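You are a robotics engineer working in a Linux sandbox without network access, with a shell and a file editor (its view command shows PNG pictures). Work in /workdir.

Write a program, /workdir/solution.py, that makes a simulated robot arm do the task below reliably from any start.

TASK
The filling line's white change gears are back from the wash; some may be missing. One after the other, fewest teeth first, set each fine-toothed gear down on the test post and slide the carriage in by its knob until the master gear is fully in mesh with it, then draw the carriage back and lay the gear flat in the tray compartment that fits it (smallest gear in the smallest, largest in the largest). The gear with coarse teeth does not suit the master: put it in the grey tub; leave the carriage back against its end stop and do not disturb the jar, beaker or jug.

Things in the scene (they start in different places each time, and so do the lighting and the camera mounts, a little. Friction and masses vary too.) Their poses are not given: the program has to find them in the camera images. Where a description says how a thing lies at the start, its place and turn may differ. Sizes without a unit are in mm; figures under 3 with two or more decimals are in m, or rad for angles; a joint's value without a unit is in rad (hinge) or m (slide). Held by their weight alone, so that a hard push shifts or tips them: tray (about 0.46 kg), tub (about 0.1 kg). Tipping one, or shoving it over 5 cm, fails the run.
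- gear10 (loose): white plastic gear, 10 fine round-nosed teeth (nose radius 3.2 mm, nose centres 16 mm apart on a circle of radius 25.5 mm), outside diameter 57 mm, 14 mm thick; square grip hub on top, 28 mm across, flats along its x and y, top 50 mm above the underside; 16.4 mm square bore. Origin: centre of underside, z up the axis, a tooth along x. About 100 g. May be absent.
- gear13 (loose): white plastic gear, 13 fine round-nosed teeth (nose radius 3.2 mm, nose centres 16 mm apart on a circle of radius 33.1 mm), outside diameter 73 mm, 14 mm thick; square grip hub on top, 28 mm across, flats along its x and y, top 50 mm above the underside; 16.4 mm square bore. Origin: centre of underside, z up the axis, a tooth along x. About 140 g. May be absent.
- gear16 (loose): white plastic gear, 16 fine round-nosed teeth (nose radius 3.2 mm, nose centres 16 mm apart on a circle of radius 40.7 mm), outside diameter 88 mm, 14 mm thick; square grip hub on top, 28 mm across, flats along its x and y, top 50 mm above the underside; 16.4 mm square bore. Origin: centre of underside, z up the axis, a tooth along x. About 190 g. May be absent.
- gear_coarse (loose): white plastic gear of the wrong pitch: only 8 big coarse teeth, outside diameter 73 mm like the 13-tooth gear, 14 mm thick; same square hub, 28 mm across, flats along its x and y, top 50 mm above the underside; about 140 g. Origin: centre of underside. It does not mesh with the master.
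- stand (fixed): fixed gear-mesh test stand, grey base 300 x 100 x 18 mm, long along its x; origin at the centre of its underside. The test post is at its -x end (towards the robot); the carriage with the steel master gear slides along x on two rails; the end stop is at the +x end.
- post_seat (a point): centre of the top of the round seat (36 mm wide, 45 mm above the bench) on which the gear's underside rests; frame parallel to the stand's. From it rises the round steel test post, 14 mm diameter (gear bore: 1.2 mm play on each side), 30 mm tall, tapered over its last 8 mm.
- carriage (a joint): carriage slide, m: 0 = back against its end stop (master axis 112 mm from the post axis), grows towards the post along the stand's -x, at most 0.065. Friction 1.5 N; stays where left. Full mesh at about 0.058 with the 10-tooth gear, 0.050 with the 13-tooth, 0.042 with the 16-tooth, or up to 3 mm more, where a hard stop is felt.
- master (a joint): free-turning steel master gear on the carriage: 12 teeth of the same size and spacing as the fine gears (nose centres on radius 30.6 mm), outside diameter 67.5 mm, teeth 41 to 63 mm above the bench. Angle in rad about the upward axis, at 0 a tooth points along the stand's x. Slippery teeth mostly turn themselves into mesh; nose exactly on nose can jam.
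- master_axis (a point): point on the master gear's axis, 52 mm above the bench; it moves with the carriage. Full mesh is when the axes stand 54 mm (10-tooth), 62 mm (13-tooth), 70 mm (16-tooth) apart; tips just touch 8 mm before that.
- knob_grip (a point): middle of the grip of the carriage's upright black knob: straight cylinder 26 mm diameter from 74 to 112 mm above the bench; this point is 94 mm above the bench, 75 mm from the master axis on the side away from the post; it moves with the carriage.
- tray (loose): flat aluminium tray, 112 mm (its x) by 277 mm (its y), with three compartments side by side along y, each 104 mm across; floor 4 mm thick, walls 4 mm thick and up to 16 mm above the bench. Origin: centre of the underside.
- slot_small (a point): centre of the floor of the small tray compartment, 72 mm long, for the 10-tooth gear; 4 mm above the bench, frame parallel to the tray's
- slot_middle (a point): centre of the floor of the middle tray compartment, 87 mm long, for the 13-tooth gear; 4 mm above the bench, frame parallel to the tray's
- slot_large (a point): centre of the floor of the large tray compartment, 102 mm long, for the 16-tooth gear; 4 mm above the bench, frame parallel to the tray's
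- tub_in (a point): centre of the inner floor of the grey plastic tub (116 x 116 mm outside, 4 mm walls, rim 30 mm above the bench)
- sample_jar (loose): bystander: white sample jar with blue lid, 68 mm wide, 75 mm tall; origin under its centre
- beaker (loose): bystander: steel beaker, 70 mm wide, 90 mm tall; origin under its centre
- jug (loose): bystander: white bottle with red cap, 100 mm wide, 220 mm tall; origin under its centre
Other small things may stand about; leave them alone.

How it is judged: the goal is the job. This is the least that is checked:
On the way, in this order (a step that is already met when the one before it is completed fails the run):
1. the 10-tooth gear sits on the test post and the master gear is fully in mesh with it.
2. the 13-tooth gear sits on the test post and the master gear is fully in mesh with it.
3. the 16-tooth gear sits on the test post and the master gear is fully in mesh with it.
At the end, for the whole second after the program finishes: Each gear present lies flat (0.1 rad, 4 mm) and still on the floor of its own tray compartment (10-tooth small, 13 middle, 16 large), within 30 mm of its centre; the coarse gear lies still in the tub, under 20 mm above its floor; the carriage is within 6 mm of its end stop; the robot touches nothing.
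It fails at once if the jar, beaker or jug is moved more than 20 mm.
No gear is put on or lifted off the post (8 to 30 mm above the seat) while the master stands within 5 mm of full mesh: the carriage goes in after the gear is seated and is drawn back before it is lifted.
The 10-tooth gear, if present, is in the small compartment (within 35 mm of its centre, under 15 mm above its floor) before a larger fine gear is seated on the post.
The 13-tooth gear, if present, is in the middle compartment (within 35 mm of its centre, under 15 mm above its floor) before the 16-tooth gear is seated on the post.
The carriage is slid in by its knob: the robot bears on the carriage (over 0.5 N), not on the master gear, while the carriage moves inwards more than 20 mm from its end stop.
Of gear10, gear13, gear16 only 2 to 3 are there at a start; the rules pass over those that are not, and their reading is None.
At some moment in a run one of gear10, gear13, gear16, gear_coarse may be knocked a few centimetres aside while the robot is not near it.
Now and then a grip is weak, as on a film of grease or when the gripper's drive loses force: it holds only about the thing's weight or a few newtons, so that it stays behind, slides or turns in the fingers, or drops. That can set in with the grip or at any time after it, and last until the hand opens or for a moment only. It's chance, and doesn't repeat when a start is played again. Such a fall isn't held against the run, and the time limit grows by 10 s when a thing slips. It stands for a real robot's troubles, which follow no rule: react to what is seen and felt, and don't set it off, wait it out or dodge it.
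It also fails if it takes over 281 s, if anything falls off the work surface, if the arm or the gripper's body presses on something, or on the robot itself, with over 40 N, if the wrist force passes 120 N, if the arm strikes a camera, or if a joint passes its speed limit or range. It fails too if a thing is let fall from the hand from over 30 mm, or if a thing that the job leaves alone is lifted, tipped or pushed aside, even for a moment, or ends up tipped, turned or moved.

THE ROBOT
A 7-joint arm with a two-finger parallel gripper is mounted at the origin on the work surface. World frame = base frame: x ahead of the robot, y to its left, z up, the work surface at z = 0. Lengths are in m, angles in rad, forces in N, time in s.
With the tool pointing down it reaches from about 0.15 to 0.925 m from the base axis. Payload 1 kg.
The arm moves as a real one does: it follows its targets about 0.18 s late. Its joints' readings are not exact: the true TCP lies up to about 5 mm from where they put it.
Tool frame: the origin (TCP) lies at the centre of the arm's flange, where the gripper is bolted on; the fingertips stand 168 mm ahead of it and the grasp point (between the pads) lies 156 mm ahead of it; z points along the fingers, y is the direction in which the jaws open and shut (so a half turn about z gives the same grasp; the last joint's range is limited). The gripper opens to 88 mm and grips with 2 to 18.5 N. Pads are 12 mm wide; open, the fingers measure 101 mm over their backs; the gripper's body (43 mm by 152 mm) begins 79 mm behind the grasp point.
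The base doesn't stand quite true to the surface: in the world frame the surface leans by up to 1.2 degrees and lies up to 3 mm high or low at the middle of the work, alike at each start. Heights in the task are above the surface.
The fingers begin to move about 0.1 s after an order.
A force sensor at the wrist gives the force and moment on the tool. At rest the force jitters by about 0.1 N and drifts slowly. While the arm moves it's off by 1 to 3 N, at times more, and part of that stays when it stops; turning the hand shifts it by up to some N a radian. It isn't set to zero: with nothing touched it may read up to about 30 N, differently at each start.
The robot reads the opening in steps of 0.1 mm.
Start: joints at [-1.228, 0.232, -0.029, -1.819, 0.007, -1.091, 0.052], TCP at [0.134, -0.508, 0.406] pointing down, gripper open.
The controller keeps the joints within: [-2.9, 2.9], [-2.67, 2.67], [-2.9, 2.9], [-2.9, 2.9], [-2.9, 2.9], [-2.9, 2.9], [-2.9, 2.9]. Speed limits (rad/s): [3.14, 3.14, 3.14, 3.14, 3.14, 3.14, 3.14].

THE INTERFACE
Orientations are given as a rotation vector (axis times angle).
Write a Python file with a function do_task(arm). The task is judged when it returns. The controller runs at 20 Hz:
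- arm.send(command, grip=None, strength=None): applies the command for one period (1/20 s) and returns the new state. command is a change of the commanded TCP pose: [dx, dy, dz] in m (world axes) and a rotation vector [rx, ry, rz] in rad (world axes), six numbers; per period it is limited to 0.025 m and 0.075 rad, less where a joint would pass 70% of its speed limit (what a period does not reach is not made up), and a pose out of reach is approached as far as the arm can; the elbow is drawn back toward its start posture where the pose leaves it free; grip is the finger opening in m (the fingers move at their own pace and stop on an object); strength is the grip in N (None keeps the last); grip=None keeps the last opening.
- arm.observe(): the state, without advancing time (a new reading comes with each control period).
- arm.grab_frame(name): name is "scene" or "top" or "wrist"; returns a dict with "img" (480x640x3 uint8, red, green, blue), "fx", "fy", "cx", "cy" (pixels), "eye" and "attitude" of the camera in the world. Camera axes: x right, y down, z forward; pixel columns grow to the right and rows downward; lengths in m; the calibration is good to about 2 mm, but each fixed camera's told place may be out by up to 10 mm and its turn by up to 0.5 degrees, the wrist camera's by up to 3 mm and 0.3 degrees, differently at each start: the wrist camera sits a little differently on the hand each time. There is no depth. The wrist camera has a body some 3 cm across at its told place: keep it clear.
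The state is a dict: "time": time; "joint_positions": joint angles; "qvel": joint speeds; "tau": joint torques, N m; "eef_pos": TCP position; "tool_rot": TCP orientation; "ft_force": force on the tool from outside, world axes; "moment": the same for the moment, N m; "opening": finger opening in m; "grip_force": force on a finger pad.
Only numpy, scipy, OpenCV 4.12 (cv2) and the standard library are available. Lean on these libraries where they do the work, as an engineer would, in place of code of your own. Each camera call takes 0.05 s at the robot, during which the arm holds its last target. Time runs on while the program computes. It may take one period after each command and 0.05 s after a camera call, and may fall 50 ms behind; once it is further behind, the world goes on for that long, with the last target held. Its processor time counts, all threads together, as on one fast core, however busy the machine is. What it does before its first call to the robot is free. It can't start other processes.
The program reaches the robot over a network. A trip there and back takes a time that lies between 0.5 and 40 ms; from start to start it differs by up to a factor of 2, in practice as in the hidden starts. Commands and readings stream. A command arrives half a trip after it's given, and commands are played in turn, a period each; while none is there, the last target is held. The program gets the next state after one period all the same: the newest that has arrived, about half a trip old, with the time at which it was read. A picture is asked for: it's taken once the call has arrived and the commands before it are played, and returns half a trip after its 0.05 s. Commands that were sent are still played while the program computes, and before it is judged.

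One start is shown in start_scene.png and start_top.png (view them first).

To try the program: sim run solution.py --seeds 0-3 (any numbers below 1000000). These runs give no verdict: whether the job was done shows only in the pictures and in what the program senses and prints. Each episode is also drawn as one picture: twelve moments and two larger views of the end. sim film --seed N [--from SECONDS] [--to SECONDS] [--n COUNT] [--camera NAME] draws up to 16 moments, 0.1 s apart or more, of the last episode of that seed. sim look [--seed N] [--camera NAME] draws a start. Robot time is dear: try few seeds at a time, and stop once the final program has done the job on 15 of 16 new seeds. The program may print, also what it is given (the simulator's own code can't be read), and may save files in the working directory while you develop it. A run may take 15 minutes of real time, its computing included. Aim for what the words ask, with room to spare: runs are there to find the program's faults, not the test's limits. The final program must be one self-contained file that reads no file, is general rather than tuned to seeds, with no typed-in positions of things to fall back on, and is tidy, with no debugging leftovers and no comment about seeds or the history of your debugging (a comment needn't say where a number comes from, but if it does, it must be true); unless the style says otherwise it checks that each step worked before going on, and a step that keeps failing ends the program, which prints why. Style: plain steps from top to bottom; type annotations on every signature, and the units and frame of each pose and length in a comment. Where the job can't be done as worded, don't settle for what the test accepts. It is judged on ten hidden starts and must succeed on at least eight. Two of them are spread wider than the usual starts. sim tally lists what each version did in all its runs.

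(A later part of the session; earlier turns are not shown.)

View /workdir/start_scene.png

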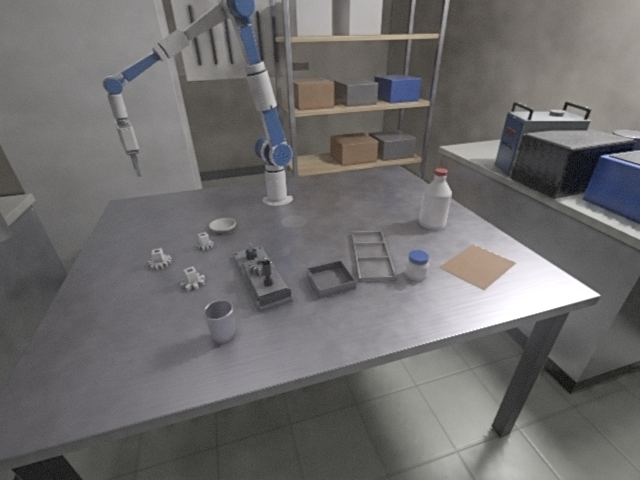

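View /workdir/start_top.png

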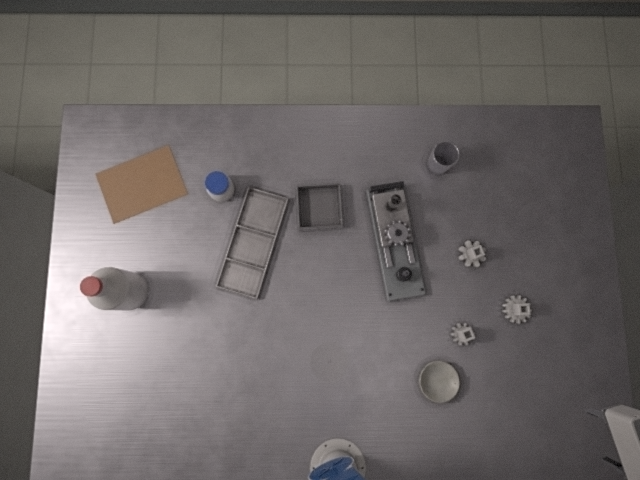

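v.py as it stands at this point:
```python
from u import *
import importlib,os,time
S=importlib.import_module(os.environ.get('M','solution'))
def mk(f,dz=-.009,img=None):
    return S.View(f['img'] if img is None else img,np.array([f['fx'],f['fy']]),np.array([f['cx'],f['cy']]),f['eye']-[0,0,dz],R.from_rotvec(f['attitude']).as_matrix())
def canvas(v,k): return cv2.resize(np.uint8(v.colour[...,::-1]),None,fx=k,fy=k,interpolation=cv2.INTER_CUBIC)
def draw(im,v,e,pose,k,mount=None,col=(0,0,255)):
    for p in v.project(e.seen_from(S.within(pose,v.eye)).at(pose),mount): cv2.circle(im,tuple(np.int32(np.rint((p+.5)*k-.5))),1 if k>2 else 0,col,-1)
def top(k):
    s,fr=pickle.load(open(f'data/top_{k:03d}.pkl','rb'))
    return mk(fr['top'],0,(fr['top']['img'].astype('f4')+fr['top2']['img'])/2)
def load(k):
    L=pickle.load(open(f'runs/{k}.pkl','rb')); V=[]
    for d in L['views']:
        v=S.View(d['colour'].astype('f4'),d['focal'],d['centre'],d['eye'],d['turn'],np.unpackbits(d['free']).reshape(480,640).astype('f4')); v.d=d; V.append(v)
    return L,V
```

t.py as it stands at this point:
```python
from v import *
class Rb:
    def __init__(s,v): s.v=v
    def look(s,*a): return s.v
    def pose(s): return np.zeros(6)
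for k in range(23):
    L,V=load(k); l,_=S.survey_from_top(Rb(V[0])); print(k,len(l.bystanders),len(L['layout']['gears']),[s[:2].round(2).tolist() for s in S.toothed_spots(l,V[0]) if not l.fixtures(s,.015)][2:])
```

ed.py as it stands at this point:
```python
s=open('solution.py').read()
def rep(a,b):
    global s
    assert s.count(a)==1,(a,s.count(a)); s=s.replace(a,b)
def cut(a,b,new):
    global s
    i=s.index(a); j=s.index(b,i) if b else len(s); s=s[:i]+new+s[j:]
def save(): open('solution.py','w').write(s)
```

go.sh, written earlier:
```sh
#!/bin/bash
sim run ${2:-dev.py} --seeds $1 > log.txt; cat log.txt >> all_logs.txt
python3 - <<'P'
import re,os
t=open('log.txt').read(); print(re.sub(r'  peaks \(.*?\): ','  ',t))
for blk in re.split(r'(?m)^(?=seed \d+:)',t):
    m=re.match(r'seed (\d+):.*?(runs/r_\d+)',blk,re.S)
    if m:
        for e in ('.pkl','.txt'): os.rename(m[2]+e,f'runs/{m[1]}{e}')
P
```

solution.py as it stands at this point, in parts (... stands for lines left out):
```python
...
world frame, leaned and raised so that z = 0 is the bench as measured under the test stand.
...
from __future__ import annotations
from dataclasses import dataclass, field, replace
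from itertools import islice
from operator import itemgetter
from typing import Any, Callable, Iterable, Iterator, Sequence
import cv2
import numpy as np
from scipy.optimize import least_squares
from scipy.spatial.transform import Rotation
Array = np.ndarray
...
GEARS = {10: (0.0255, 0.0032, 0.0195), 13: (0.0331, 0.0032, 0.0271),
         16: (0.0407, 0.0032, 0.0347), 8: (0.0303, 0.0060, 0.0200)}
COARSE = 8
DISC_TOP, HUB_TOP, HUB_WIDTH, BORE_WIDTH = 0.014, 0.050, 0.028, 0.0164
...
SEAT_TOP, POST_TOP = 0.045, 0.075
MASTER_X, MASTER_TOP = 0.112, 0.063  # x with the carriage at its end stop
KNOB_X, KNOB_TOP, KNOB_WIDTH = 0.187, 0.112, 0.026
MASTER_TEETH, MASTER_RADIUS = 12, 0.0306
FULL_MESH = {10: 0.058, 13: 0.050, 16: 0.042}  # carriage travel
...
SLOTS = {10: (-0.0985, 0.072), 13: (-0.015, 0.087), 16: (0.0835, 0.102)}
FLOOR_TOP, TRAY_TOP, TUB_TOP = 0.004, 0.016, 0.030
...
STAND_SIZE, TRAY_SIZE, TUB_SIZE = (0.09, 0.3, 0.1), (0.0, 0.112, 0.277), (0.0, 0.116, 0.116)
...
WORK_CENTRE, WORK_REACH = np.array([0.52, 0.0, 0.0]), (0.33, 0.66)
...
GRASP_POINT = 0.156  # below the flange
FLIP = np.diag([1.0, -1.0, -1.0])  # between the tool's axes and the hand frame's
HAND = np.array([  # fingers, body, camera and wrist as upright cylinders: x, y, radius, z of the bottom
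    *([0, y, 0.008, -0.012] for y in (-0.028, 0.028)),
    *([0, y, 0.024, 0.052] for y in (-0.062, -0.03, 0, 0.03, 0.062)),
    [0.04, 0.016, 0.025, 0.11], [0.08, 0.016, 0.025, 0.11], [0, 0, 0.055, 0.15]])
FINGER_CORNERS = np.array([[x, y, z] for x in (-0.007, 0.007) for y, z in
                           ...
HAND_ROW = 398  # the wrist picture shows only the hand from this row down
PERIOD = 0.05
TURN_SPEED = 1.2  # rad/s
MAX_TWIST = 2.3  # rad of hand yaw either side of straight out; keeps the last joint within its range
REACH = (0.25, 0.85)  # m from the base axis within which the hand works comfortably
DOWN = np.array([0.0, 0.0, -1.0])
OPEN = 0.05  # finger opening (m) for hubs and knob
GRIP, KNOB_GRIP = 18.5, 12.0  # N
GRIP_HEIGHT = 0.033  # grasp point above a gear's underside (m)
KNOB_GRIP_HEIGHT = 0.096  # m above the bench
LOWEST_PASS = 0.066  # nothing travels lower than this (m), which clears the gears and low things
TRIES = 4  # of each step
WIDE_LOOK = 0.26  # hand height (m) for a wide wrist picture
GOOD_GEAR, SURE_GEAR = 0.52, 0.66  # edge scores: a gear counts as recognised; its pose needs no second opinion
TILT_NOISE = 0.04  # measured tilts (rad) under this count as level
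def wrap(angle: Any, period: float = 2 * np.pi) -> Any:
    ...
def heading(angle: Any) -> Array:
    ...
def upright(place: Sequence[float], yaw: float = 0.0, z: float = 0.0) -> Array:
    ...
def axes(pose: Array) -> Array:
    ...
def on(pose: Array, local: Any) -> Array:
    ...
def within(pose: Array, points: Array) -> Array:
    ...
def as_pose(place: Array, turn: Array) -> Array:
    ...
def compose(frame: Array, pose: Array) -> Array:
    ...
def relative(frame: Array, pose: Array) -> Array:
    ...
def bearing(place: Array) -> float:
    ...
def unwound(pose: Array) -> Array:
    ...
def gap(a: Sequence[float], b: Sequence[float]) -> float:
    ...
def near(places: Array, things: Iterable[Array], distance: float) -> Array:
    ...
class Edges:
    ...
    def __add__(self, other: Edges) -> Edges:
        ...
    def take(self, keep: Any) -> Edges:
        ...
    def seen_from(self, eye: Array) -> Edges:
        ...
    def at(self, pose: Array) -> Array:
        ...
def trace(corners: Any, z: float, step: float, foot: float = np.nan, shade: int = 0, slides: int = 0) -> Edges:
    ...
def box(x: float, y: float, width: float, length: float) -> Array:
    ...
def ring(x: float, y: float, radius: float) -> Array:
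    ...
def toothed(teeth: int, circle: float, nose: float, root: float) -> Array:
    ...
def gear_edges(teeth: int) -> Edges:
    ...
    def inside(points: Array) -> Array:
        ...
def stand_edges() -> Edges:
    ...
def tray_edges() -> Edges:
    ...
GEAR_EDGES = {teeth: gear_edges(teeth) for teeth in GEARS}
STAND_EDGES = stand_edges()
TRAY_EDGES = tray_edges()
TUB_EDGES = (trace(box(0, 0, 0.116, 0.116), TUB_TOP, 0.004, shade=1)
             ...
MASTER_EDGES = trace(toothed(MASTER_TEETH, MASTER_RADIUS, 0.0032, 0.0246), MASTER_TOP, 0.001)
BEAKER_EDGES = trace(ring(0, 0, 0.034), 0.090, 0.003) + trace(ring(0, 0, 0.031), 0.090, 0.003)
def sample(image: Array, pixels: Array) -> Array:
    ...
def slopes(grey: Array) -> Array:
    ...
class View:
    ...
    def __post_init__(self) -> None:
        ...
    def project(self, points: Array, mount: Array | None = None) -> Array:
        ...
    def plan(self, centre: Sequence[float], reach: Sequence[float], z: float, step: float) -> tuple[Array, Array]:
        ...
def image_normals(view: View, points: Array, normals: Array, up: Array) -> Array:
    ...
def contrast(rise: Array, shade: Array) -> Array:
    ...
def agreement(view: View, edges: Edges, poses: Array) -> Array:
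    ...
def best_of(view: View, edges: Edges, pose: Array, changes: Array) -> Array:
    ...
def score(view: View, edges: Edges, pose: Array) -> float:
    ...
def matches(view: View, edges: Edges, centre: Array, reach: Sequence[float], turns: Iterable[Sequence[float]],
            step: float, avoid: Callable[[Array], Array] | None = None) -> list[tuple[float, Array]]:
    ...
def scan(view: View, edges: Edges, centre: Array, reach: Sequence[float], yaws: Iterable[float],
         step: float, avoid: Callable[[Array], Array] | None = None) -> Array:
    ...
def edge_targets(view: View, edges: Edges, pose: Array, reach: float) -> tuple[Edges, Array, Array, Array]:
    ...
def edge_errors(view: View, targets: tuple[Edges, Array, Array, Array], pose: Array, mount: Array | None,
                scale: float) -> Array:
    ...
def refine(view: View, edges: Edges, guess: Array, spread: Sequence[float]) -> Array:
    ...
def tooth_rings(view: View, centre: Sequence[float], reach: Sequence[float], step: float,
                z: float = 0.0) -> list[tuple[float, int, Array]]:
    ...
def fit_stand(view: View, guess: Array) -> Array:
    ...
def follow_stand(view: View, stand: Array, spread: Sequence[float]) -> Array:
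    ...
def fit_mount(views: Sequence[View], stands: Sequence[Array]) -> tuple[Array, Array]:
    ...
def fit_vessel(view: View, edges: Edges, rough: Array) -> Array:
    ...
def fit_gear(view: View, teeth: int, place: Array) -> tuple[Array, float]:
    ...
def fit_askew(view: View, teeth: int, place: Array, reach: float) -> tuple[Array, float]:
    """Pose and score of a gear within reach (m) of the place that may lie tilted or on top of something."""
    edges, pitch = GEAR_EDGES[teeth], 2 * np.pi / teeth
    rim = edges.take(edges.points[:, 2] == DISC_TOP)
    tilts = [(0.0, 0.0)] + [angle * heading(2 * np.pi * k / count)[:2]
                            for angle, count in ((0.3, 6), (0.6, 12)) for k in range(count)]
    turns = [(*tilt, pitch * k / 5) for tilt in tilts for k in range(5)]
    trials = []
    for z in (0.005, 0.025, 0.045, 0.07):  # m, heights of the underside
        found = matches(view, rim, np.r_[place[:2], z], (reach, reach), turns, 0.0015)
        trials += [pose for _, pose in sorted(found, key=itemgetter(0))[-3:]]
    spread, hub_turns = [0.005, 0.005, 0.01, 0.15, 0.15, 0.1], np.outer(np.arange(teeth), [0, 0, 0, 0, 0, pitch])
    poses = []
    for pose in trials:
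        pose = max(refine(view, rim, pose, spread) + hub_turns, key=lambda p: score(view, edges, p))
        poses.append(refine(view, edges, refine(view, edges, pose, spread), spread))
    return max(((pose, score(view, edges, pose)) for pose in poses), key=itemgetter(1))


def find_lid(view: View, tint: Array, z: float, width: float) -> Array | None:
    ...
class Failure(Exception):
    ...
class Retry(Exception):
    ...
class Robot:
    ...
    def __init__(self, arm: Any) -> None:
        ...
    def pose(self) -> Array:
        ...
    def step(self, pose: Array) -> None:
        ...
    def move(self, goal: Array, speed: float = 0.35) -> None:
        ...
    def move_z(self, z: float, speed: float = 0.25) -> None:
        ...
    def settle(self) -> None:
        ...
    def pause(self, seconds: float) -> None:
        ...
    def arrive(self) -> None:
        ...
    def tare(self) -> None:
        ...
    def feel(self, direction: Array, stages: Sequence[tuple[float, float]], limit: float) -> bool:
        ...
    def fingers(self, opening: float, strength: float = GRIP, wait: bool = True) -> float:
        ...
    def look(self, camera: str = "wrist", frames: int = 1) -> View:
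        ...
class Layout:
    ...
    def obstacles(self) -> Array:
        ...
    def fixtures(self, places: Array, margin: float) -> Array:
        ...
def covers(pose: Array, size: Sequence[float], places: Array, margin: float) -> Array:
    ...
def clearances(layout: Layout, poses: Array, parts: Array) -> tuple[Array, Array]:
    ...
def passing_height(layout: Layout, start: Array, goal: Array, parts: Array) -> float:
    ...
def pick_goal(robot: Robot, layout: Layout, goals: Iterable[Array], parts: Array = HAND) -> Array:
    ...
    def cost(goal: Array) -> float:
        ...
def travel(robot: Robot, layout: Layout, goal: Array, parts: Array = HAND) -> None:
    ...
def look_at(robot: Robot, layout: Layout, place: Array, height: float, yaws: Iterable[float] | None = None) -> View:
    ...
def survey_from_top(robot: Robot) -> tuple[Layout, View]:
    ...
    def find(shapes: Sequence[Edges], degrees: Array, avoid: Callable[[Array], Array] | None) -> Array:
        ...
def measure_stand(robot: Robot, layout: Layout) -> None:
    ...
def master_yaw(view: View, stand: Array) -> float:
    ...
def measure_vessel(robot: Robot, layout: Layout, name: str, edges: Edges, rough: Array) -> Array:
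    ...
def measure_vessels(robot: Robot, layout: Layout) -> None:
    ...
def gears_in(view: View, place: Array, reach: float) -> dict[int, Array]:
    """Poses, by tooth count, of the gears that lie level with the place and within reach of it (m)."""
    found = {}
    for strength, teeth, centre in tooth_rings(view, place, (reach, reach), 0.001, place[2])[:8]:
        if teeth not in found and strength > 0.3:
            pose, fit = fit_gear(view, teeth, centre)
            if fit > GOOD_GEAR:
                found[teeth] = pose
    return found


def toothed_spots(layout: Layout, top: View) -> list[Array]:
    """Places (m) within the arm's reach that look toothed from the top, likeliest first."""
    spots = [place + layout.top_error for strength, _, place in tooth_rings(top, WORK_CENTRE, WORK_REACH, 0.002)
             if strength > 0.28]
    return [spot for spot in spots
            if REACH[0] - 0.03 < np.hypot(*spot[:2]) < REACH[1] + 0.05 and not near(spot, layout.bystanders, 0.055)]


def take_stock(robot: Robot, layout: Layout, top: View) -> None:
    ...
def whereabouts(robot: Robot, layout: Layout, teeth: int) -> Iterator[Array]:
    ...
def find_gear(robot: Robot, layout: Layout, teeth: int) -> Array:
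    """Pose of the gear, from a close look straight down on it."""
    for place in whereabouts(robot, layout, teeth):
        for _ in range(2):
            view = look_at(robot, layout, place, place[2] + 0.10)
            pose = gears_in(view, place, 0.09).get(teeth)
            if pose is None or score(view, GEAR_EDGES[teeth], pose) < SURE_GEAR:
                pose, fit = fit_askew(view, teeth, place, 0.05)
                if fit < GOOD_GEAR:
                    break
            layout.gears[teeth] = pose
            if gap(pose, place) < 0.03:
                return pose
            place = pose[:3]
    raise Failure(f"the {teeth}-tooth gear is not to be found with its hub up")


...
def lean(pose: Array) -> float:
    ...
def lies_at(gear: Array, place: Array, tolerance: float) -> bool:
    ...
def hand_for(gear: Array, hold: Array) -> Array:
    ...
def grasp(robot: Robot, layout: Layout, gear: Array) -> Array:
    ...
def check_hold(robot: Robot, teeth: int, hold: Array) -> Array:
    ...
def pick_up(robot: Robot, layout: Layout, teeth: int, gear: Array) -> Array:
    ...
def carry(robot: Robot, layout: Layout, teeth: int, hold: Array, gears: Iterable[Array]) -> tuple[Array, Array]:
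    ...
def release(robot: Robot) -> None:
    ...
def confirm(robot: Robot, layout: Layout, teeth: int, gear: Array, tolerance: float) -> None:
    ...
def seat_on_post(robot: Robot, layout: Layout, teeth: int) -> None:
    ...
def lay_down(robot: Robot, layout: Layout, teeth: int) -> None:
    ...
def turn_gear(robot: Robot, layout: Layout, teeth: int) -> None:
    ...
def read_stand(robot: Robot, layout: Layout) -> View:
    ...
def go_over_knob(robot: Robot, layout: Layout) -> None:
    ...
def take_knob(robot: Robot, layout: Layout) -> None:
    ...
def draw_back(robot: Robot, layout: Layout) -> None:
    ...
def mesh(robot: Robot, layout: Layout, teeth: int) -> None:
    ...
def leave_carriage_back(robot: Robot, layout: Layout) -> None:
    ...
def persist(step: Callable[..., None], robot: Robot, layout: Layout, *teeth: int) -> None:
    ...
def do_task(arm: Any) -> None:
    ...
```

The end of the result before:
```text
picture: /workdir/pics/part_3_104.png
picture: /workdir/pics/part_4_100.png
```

```bash
cd /workdir; ./go.sh 104 | head -12; grep -n "fit_gear \[10\]\|fit_askew\|lay_down\|!!" runs/104.txt | cut -c1-160 | tail -30; cat > t.py <<'E'
from v import *
import re
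L,V=load(104); T=L['layout']; ims=[]
for i,v in enumerate(V):
    if v.d['t']>55 and i>0 and v.eye[2]<.6:
        p=S.on(T['tray'],[0,S.SLOTS[10][0],.004]); px=v.project(p+[0,0,.02])
        if 70<px[0]<570 and 60<px[1]<300 and S.gap(v.d['hand'],p)>.02:
            q,s=S.fit_gear(v,10,p); r=S.tooth_rings(v,p,(.09,.09),.001,p[2]); print(i,v.d['t'],q[:3]-p,round(s,2),[(round(a,2),b) for a,b,c in r[:5]]); im=canvas(v,3); draw(im,v,S.GEAR_EDGES[10],q,3); ims.append(cv2.getRectSubPix(im,(450,450),tuple(map(float,px*3))))
cv2.imwrite('m.png',grid(ims[:8],4))
E
python3 t.py
```

View /workdir/m.png

View /workdir/pics/part_4_100.png

```text
seed 104: ran (161.98 s, 15.42 s of it while the program computed)
  {'wrist_N': 22.47, 'joint_speed': 0.46}
  printed:
    fine gears present: [10, 13, 16]
    10-tooth gear in full mesh, carriage at 60.7 mm
    13-tooth gear in full mesh, carriage at 54.5 mm
    16-tooth gear in full mesh, carriage at 46.6 mm
    done: every gear was seen in its place and the carriage at its end stop
    runs/r_1799223645289058949
seed 104 drawn, picture: /workdir/pics/film_62_104.png
1 run

16:  22.2-  22.2 fit_gear [10] v9 [array([ 0.4866, -0.3333,  0.0008,  0.0044, -0.0009,  2.9248]), 0.7072399889739834]
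18:  23.2-  23.2 fit_gear [10] v10 [array([ 0.4867, -0.3332,  0.0013,  0.0041, -0.0028,  2.9239]), 0.7082502215708006]
37:  45.0-  45.0 fit_gear [10] v17 [array([ 0.4866,  0.0065,  0.0457, -0.0028,  0.0029,  2.6966]), 0.7382420495544998]
45:  43.6-  56.1 lay_down [10] v20 None
66:  80.7-  80.7 fit_gear [10] v28 [array([ 0.5549, -0.0318,  0.0449, -0.0064,  0.0024,  1.8969]), 0.16462875717412662]
74:  79.2-  91.5 lay_down [13] v31 None
76:  94.4-  94.4 fit_askew [16] v32 [array([ 0.596 , -0.1712,  0.0016, -0.0029, -0.0019,  5.3753]), 0.7706094892370675]
96: 115.6- 115.6 fit_gear [10] v39 [array([ 0.555 , -0.0317,  0.0447, -0.009 ,  0.0029,  1.9018]), 0.1722989778882824]
104: 114.0- 125.3 lay_down [16] v42 None
113: 125.3- 140.7 lay_down [8] v46 None
115: 142.7- 142.7 fit_gear [10] v47 [array([ 0.3944,  0.4801,  0.0009, -0.0082, -0.0006,  0.178 ]), 0.6396520570033707]
116: 142.7- 142.7 fit_askew [10] v47 [array([ 0.3925,  0.4797,  0.0011, -0.0375,  0.1545,  0.178 ]), 0.469252864622156]
118: 146.3- 146.3 fit_gear [10] v48 [array([ 0.3944,  0.4803, -0.0005,  0.0006,  0.0004,  0.1799]), 0.6348440291347961]
120: 148.1- 148.1 fit_gear [10] v49 [array([ 0.3944,  0.4799,  0.0003, -0.0081, -0.0007,  0.1778]), 0.6427298403861037]
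121: 148.1- 148.1 fit_askew [10] v49 [array([ 0.3927,  0.4796,  0.001 , -0.0367,  0.1542,  3.3171]), 0.46961728525688834]
122: 148.1- 148.1 fit_askew [10] v49 [array([ 0.3921,  0.4801,  0.0017, -0.025 ,  0.162 ,  1.7545]), 0.31863094812084597]
124: 151.5- 151.5 fit_gear [10] v50 [array([ 0.3946,  0.48  ,  0.0011, -0.007 , -0.0012,  0.1767]), 0.65455204279772]
125: 151.5- 151.5 fit_askew [10] v50 [array([ 0.3946,  0.48  ,  0.0008, -0.0072, -0.0017,  0.1758]), 0.6541211644864455]
127: 140.7- 151.5 lay_down [10] v50 None
129: 154.3- 154.3 fit_gear [10] v51 [array([ 0.3945,  0.48  ,  0.0027, -0.0084,  0.0022,  0.1813]), 0.6271184254147302]
132: 151.5- 154.3 lay_down [13] v51 None
135: 155.8- 155.8 fit_gear [10] v52 [array([0.5193, 0.4419, 0.0023, 0.0254, 0.0061, 2.7744]), 0.30305721000805225]
136: 155.8- 155.8 fit_gear [10] v52 [array([ 0.5209,  0.3525,  0.0018, -0.0057,  0.0016,  1.2842]), 0.14480576909318302]
137: 155.8- 155.8 fit_gear [10] v52 [array([ 0.6015,  0.3545,  0.0016, -0.0031,  0.0013,  2.6064]), 0.18311759621174412]
138: 155.8- 155.8 fit_gear [10] v52 [array([ 0.5832,  0.4598,  0.0016,  0.0147, -0.0028,  1.339 ]), 0.18568195301442023]
140: 154.3- 155.8 lay_down [16] v52 None
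142: 157.9- 157.9 fit_gear [10] v53 [array([0.5556, 0.3395, 0.003 , 0.0028, 0.0018, 1.8204]), 0.19424823253007856]
144: 155.8- 157.9 lay_down [8] v53 None
47 142.725 [ 0.0001 -0.0012 -0.0006] 0.64 [(0.39, 13), (0.35, 10), (0.3, 10), (0.29, 13), (0.28, 10)]
48 146.2917 [ 0.0001 -0.001  -0.0008] 0.63 [(0.56, 13), (0.44, 10), (0.32, 10), (0.3, 10), (0.3, 13)]
49 148.0917 [ 0.0002 -0.0013 -0.0004] 0.64 [(0.39, 13), (0.36, 10), (0.3, 13), (0.29, 10), (0.27, 10)]
50 151.4583 [ 0.0003 -0.0013 -0.0005] 0.65 [(0.38, 13), (0.36, 10), (0.3, 13), (0.3, 10), (0.27, 10)]
51 154.275 [ 0.0002 -0.0012  0.0012] 0.62 [(0.51, 13), (0.41, 10), (0.34, 10), (0.31, 10), (0.3, 10)]
```

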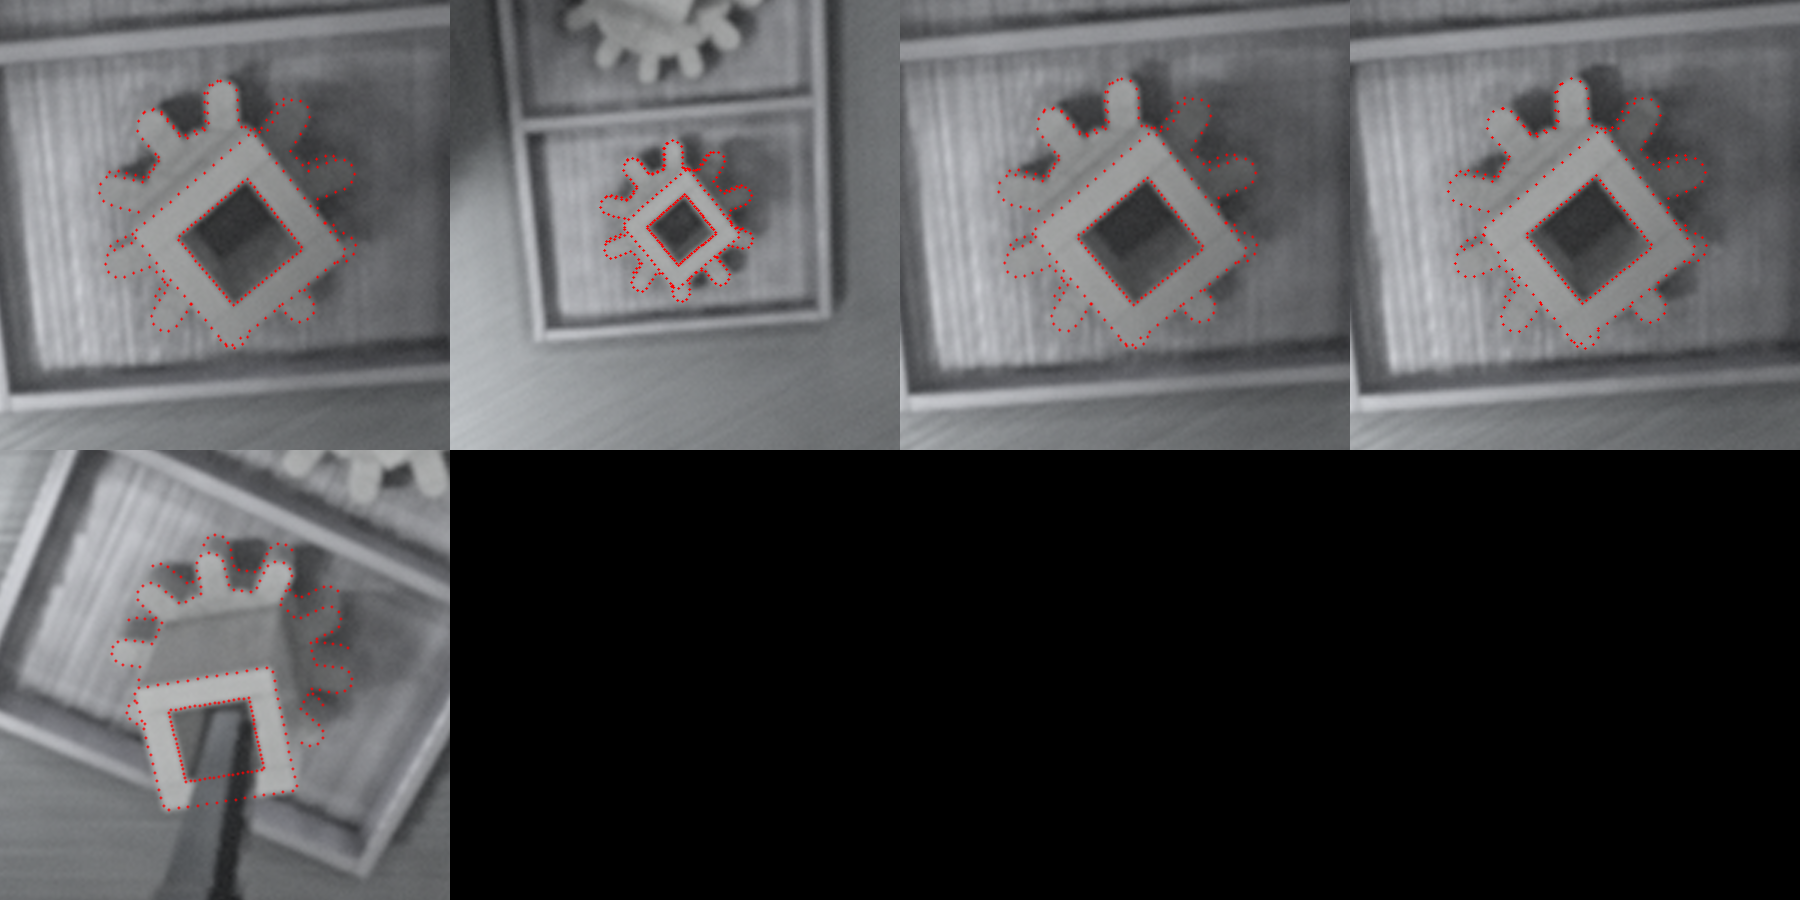

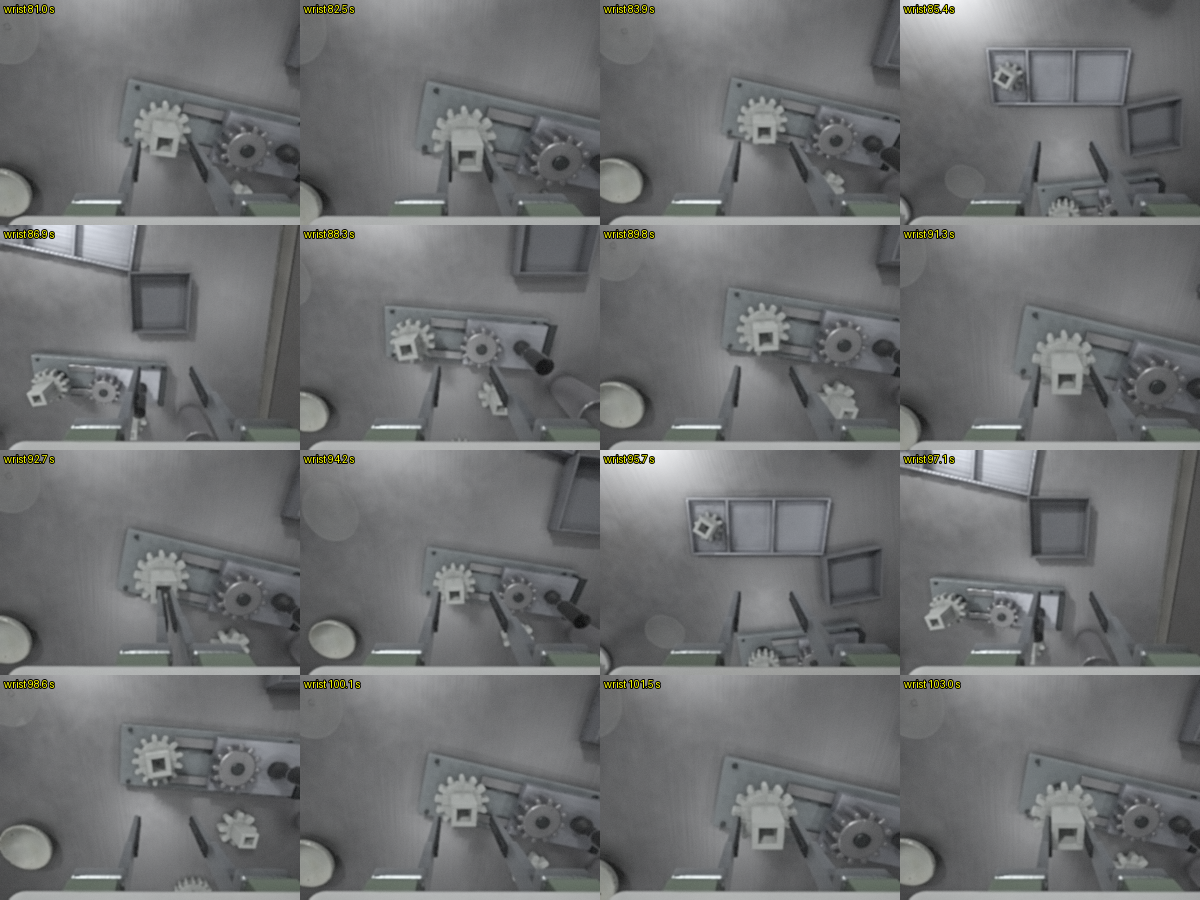

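```bash
cd /workdir; python3 - <<'E'
from ed import *
cut('    found = {}\n    for strength, teeth, centre','def toothed_spots','''    found = {}
    for _, likely, centre in tooth_rings(view, place, (reach, reach), 0.001, place[2])[:8]:
        doubtful = [teeth for teeth in GEARS if teeth != likely] if gap(centre, place) < 0.025 else []
        for teeth in [teeth for teeth in (likely, *doubtful) if teeth not in found]:
            pose, fit = fit_gear(view, teeth, centre)
            if fit > GOOD_GEAR:
                found[teeth] = pose
                break
    return found


''')
cut('            pose = gears_in(view, place, 0.09).get(teeth)','            layout.gears[teeth] = pose\n            if gap','''            pose, fit = fit_gear(view, teeth, place)
            if fit < SURE_GEAR:
                moved = gears_in(view, place, 0.09).get(teeth)
                if moved is not None:
                    pose, fit = moved, score(view, GEAR_EDGES[teeth], moved)
            if fit < SURE_GEAR:
                pose, fit = max((pose, fit), fit_askew(view, teeth, place, 0.05), key=itemgetter(1))
            if fit < GOOD_GEAR:
                break
''')
rep('''        trials += [pose for _, pose in sorted(found, key=itemgetter(0))[-3:]]
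''','''        level, tilted = sorted(found[:5], key=itemgetter(0)), sorted(found[5:], key=itemgetter(0))
        trials += [pose for _, pose in level[-1:] + tilted[-3:]]
''')
rep('''        doubtful = [teeth for teeth in GEARS if teeth != likely] if gap(centre, place) < 0.025 else []
        for teeth in [teeth for teeth in (likely, *doubtful) if teeth not in found]:
''','''        others = [teeth for teeth in GEARS if teeth != likely] if gap(centre, place) < 0.025 else []
        for teeth in [teeth for teeth in (likely, *others) if teeth not in found]:
''')
save()
E
cat > t.py <<'E'
from v import *
import re
# every recorded close look: right-type and best wrong-type score at the true place
rows=[]
for k in list(range(3,23))+[104]:
    L,V=load(k)
    for c in L['calls']:
        m=re.search(r'find_gear \[(\d+)\] v(\d+) \[(.*)\]',c)
        if m:
            n,v,p=int(m[1]),V[int(m[2])],np.array(list(map(float,m[3].split())))
            if S.lean(p)<.05 and (k%3==0 or n==10):
                rows.append((round(S.fit_gear(v,n,p[:3]+[.002,-.002,0])[1],2),round(max(S.fit_gear(v,o,p[:3])[1] for o in S.GEARS if o!=n),2),k,n,int(m[2]),round(float(p[2]),3)))
print(len(rows),sorted(rows)[:8]); print(sorted(rows,key=lambda r:-r[1])[:8])
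L,V=load(104); print(S.fit_askew(V[47],10,np.array([.394,.48,0]),.05))
L,V=load(14); print(S.fit_askew(V[32],13,np.array([.4,.33,0]),.05),S.fit_gear(V[33],13,np.array([0.3965,0.3395,0.0113])))
E
python3 t.py
```

```text
91 [(0.65, 0.39, 3, 16, 39, -0.0), (0.65, 0.42, 104, 10, 50, 0.001), (0.69, 0.41, 15, 8, 34, 0.0), (0.7, 0.34, 12, 10, 10, 0.001), (0.7, 0.35, 11, 10, 10, 0.002), (0.7, 0.37, 11, 10, 25, 0.0), (0.7, 0.39, 6, 10, 18, 0.045), (0.71, 0.33, 104, 10, 10, 0.001)]
[(0.77, 0.45, 3, 8, 34, 0.0), (0.73, 0.45, 9, 8, 33, -0.002), (0.76, 0.45, 15, 8, 40, 0.005), (0.76, 0.44, 6, 13, 25, 0.004), (0.79, 0.44, 18, 13, 36, 0.003), (0.76, 0.44, 18, 8, 37, 0.004), (0.76, 0.44, 21, 8, 32, 0.002), (0.75, 0.43, 3, 8, 40, 0.002)]
(array([ 0.3925,  0.4797,  0.0011, -0.0381,  0.1548,  0.1782]), 0.4692002005157498)
(array([0.3965, 0.3395, 0.0113, 0.052 , 0.2275, 4.3715]), 0.809554273669797) (array([ 0.3998,  0.3385,  0.0101, -0.0078,  0.0085,  2.923 ]), 0.510373702264973)
```

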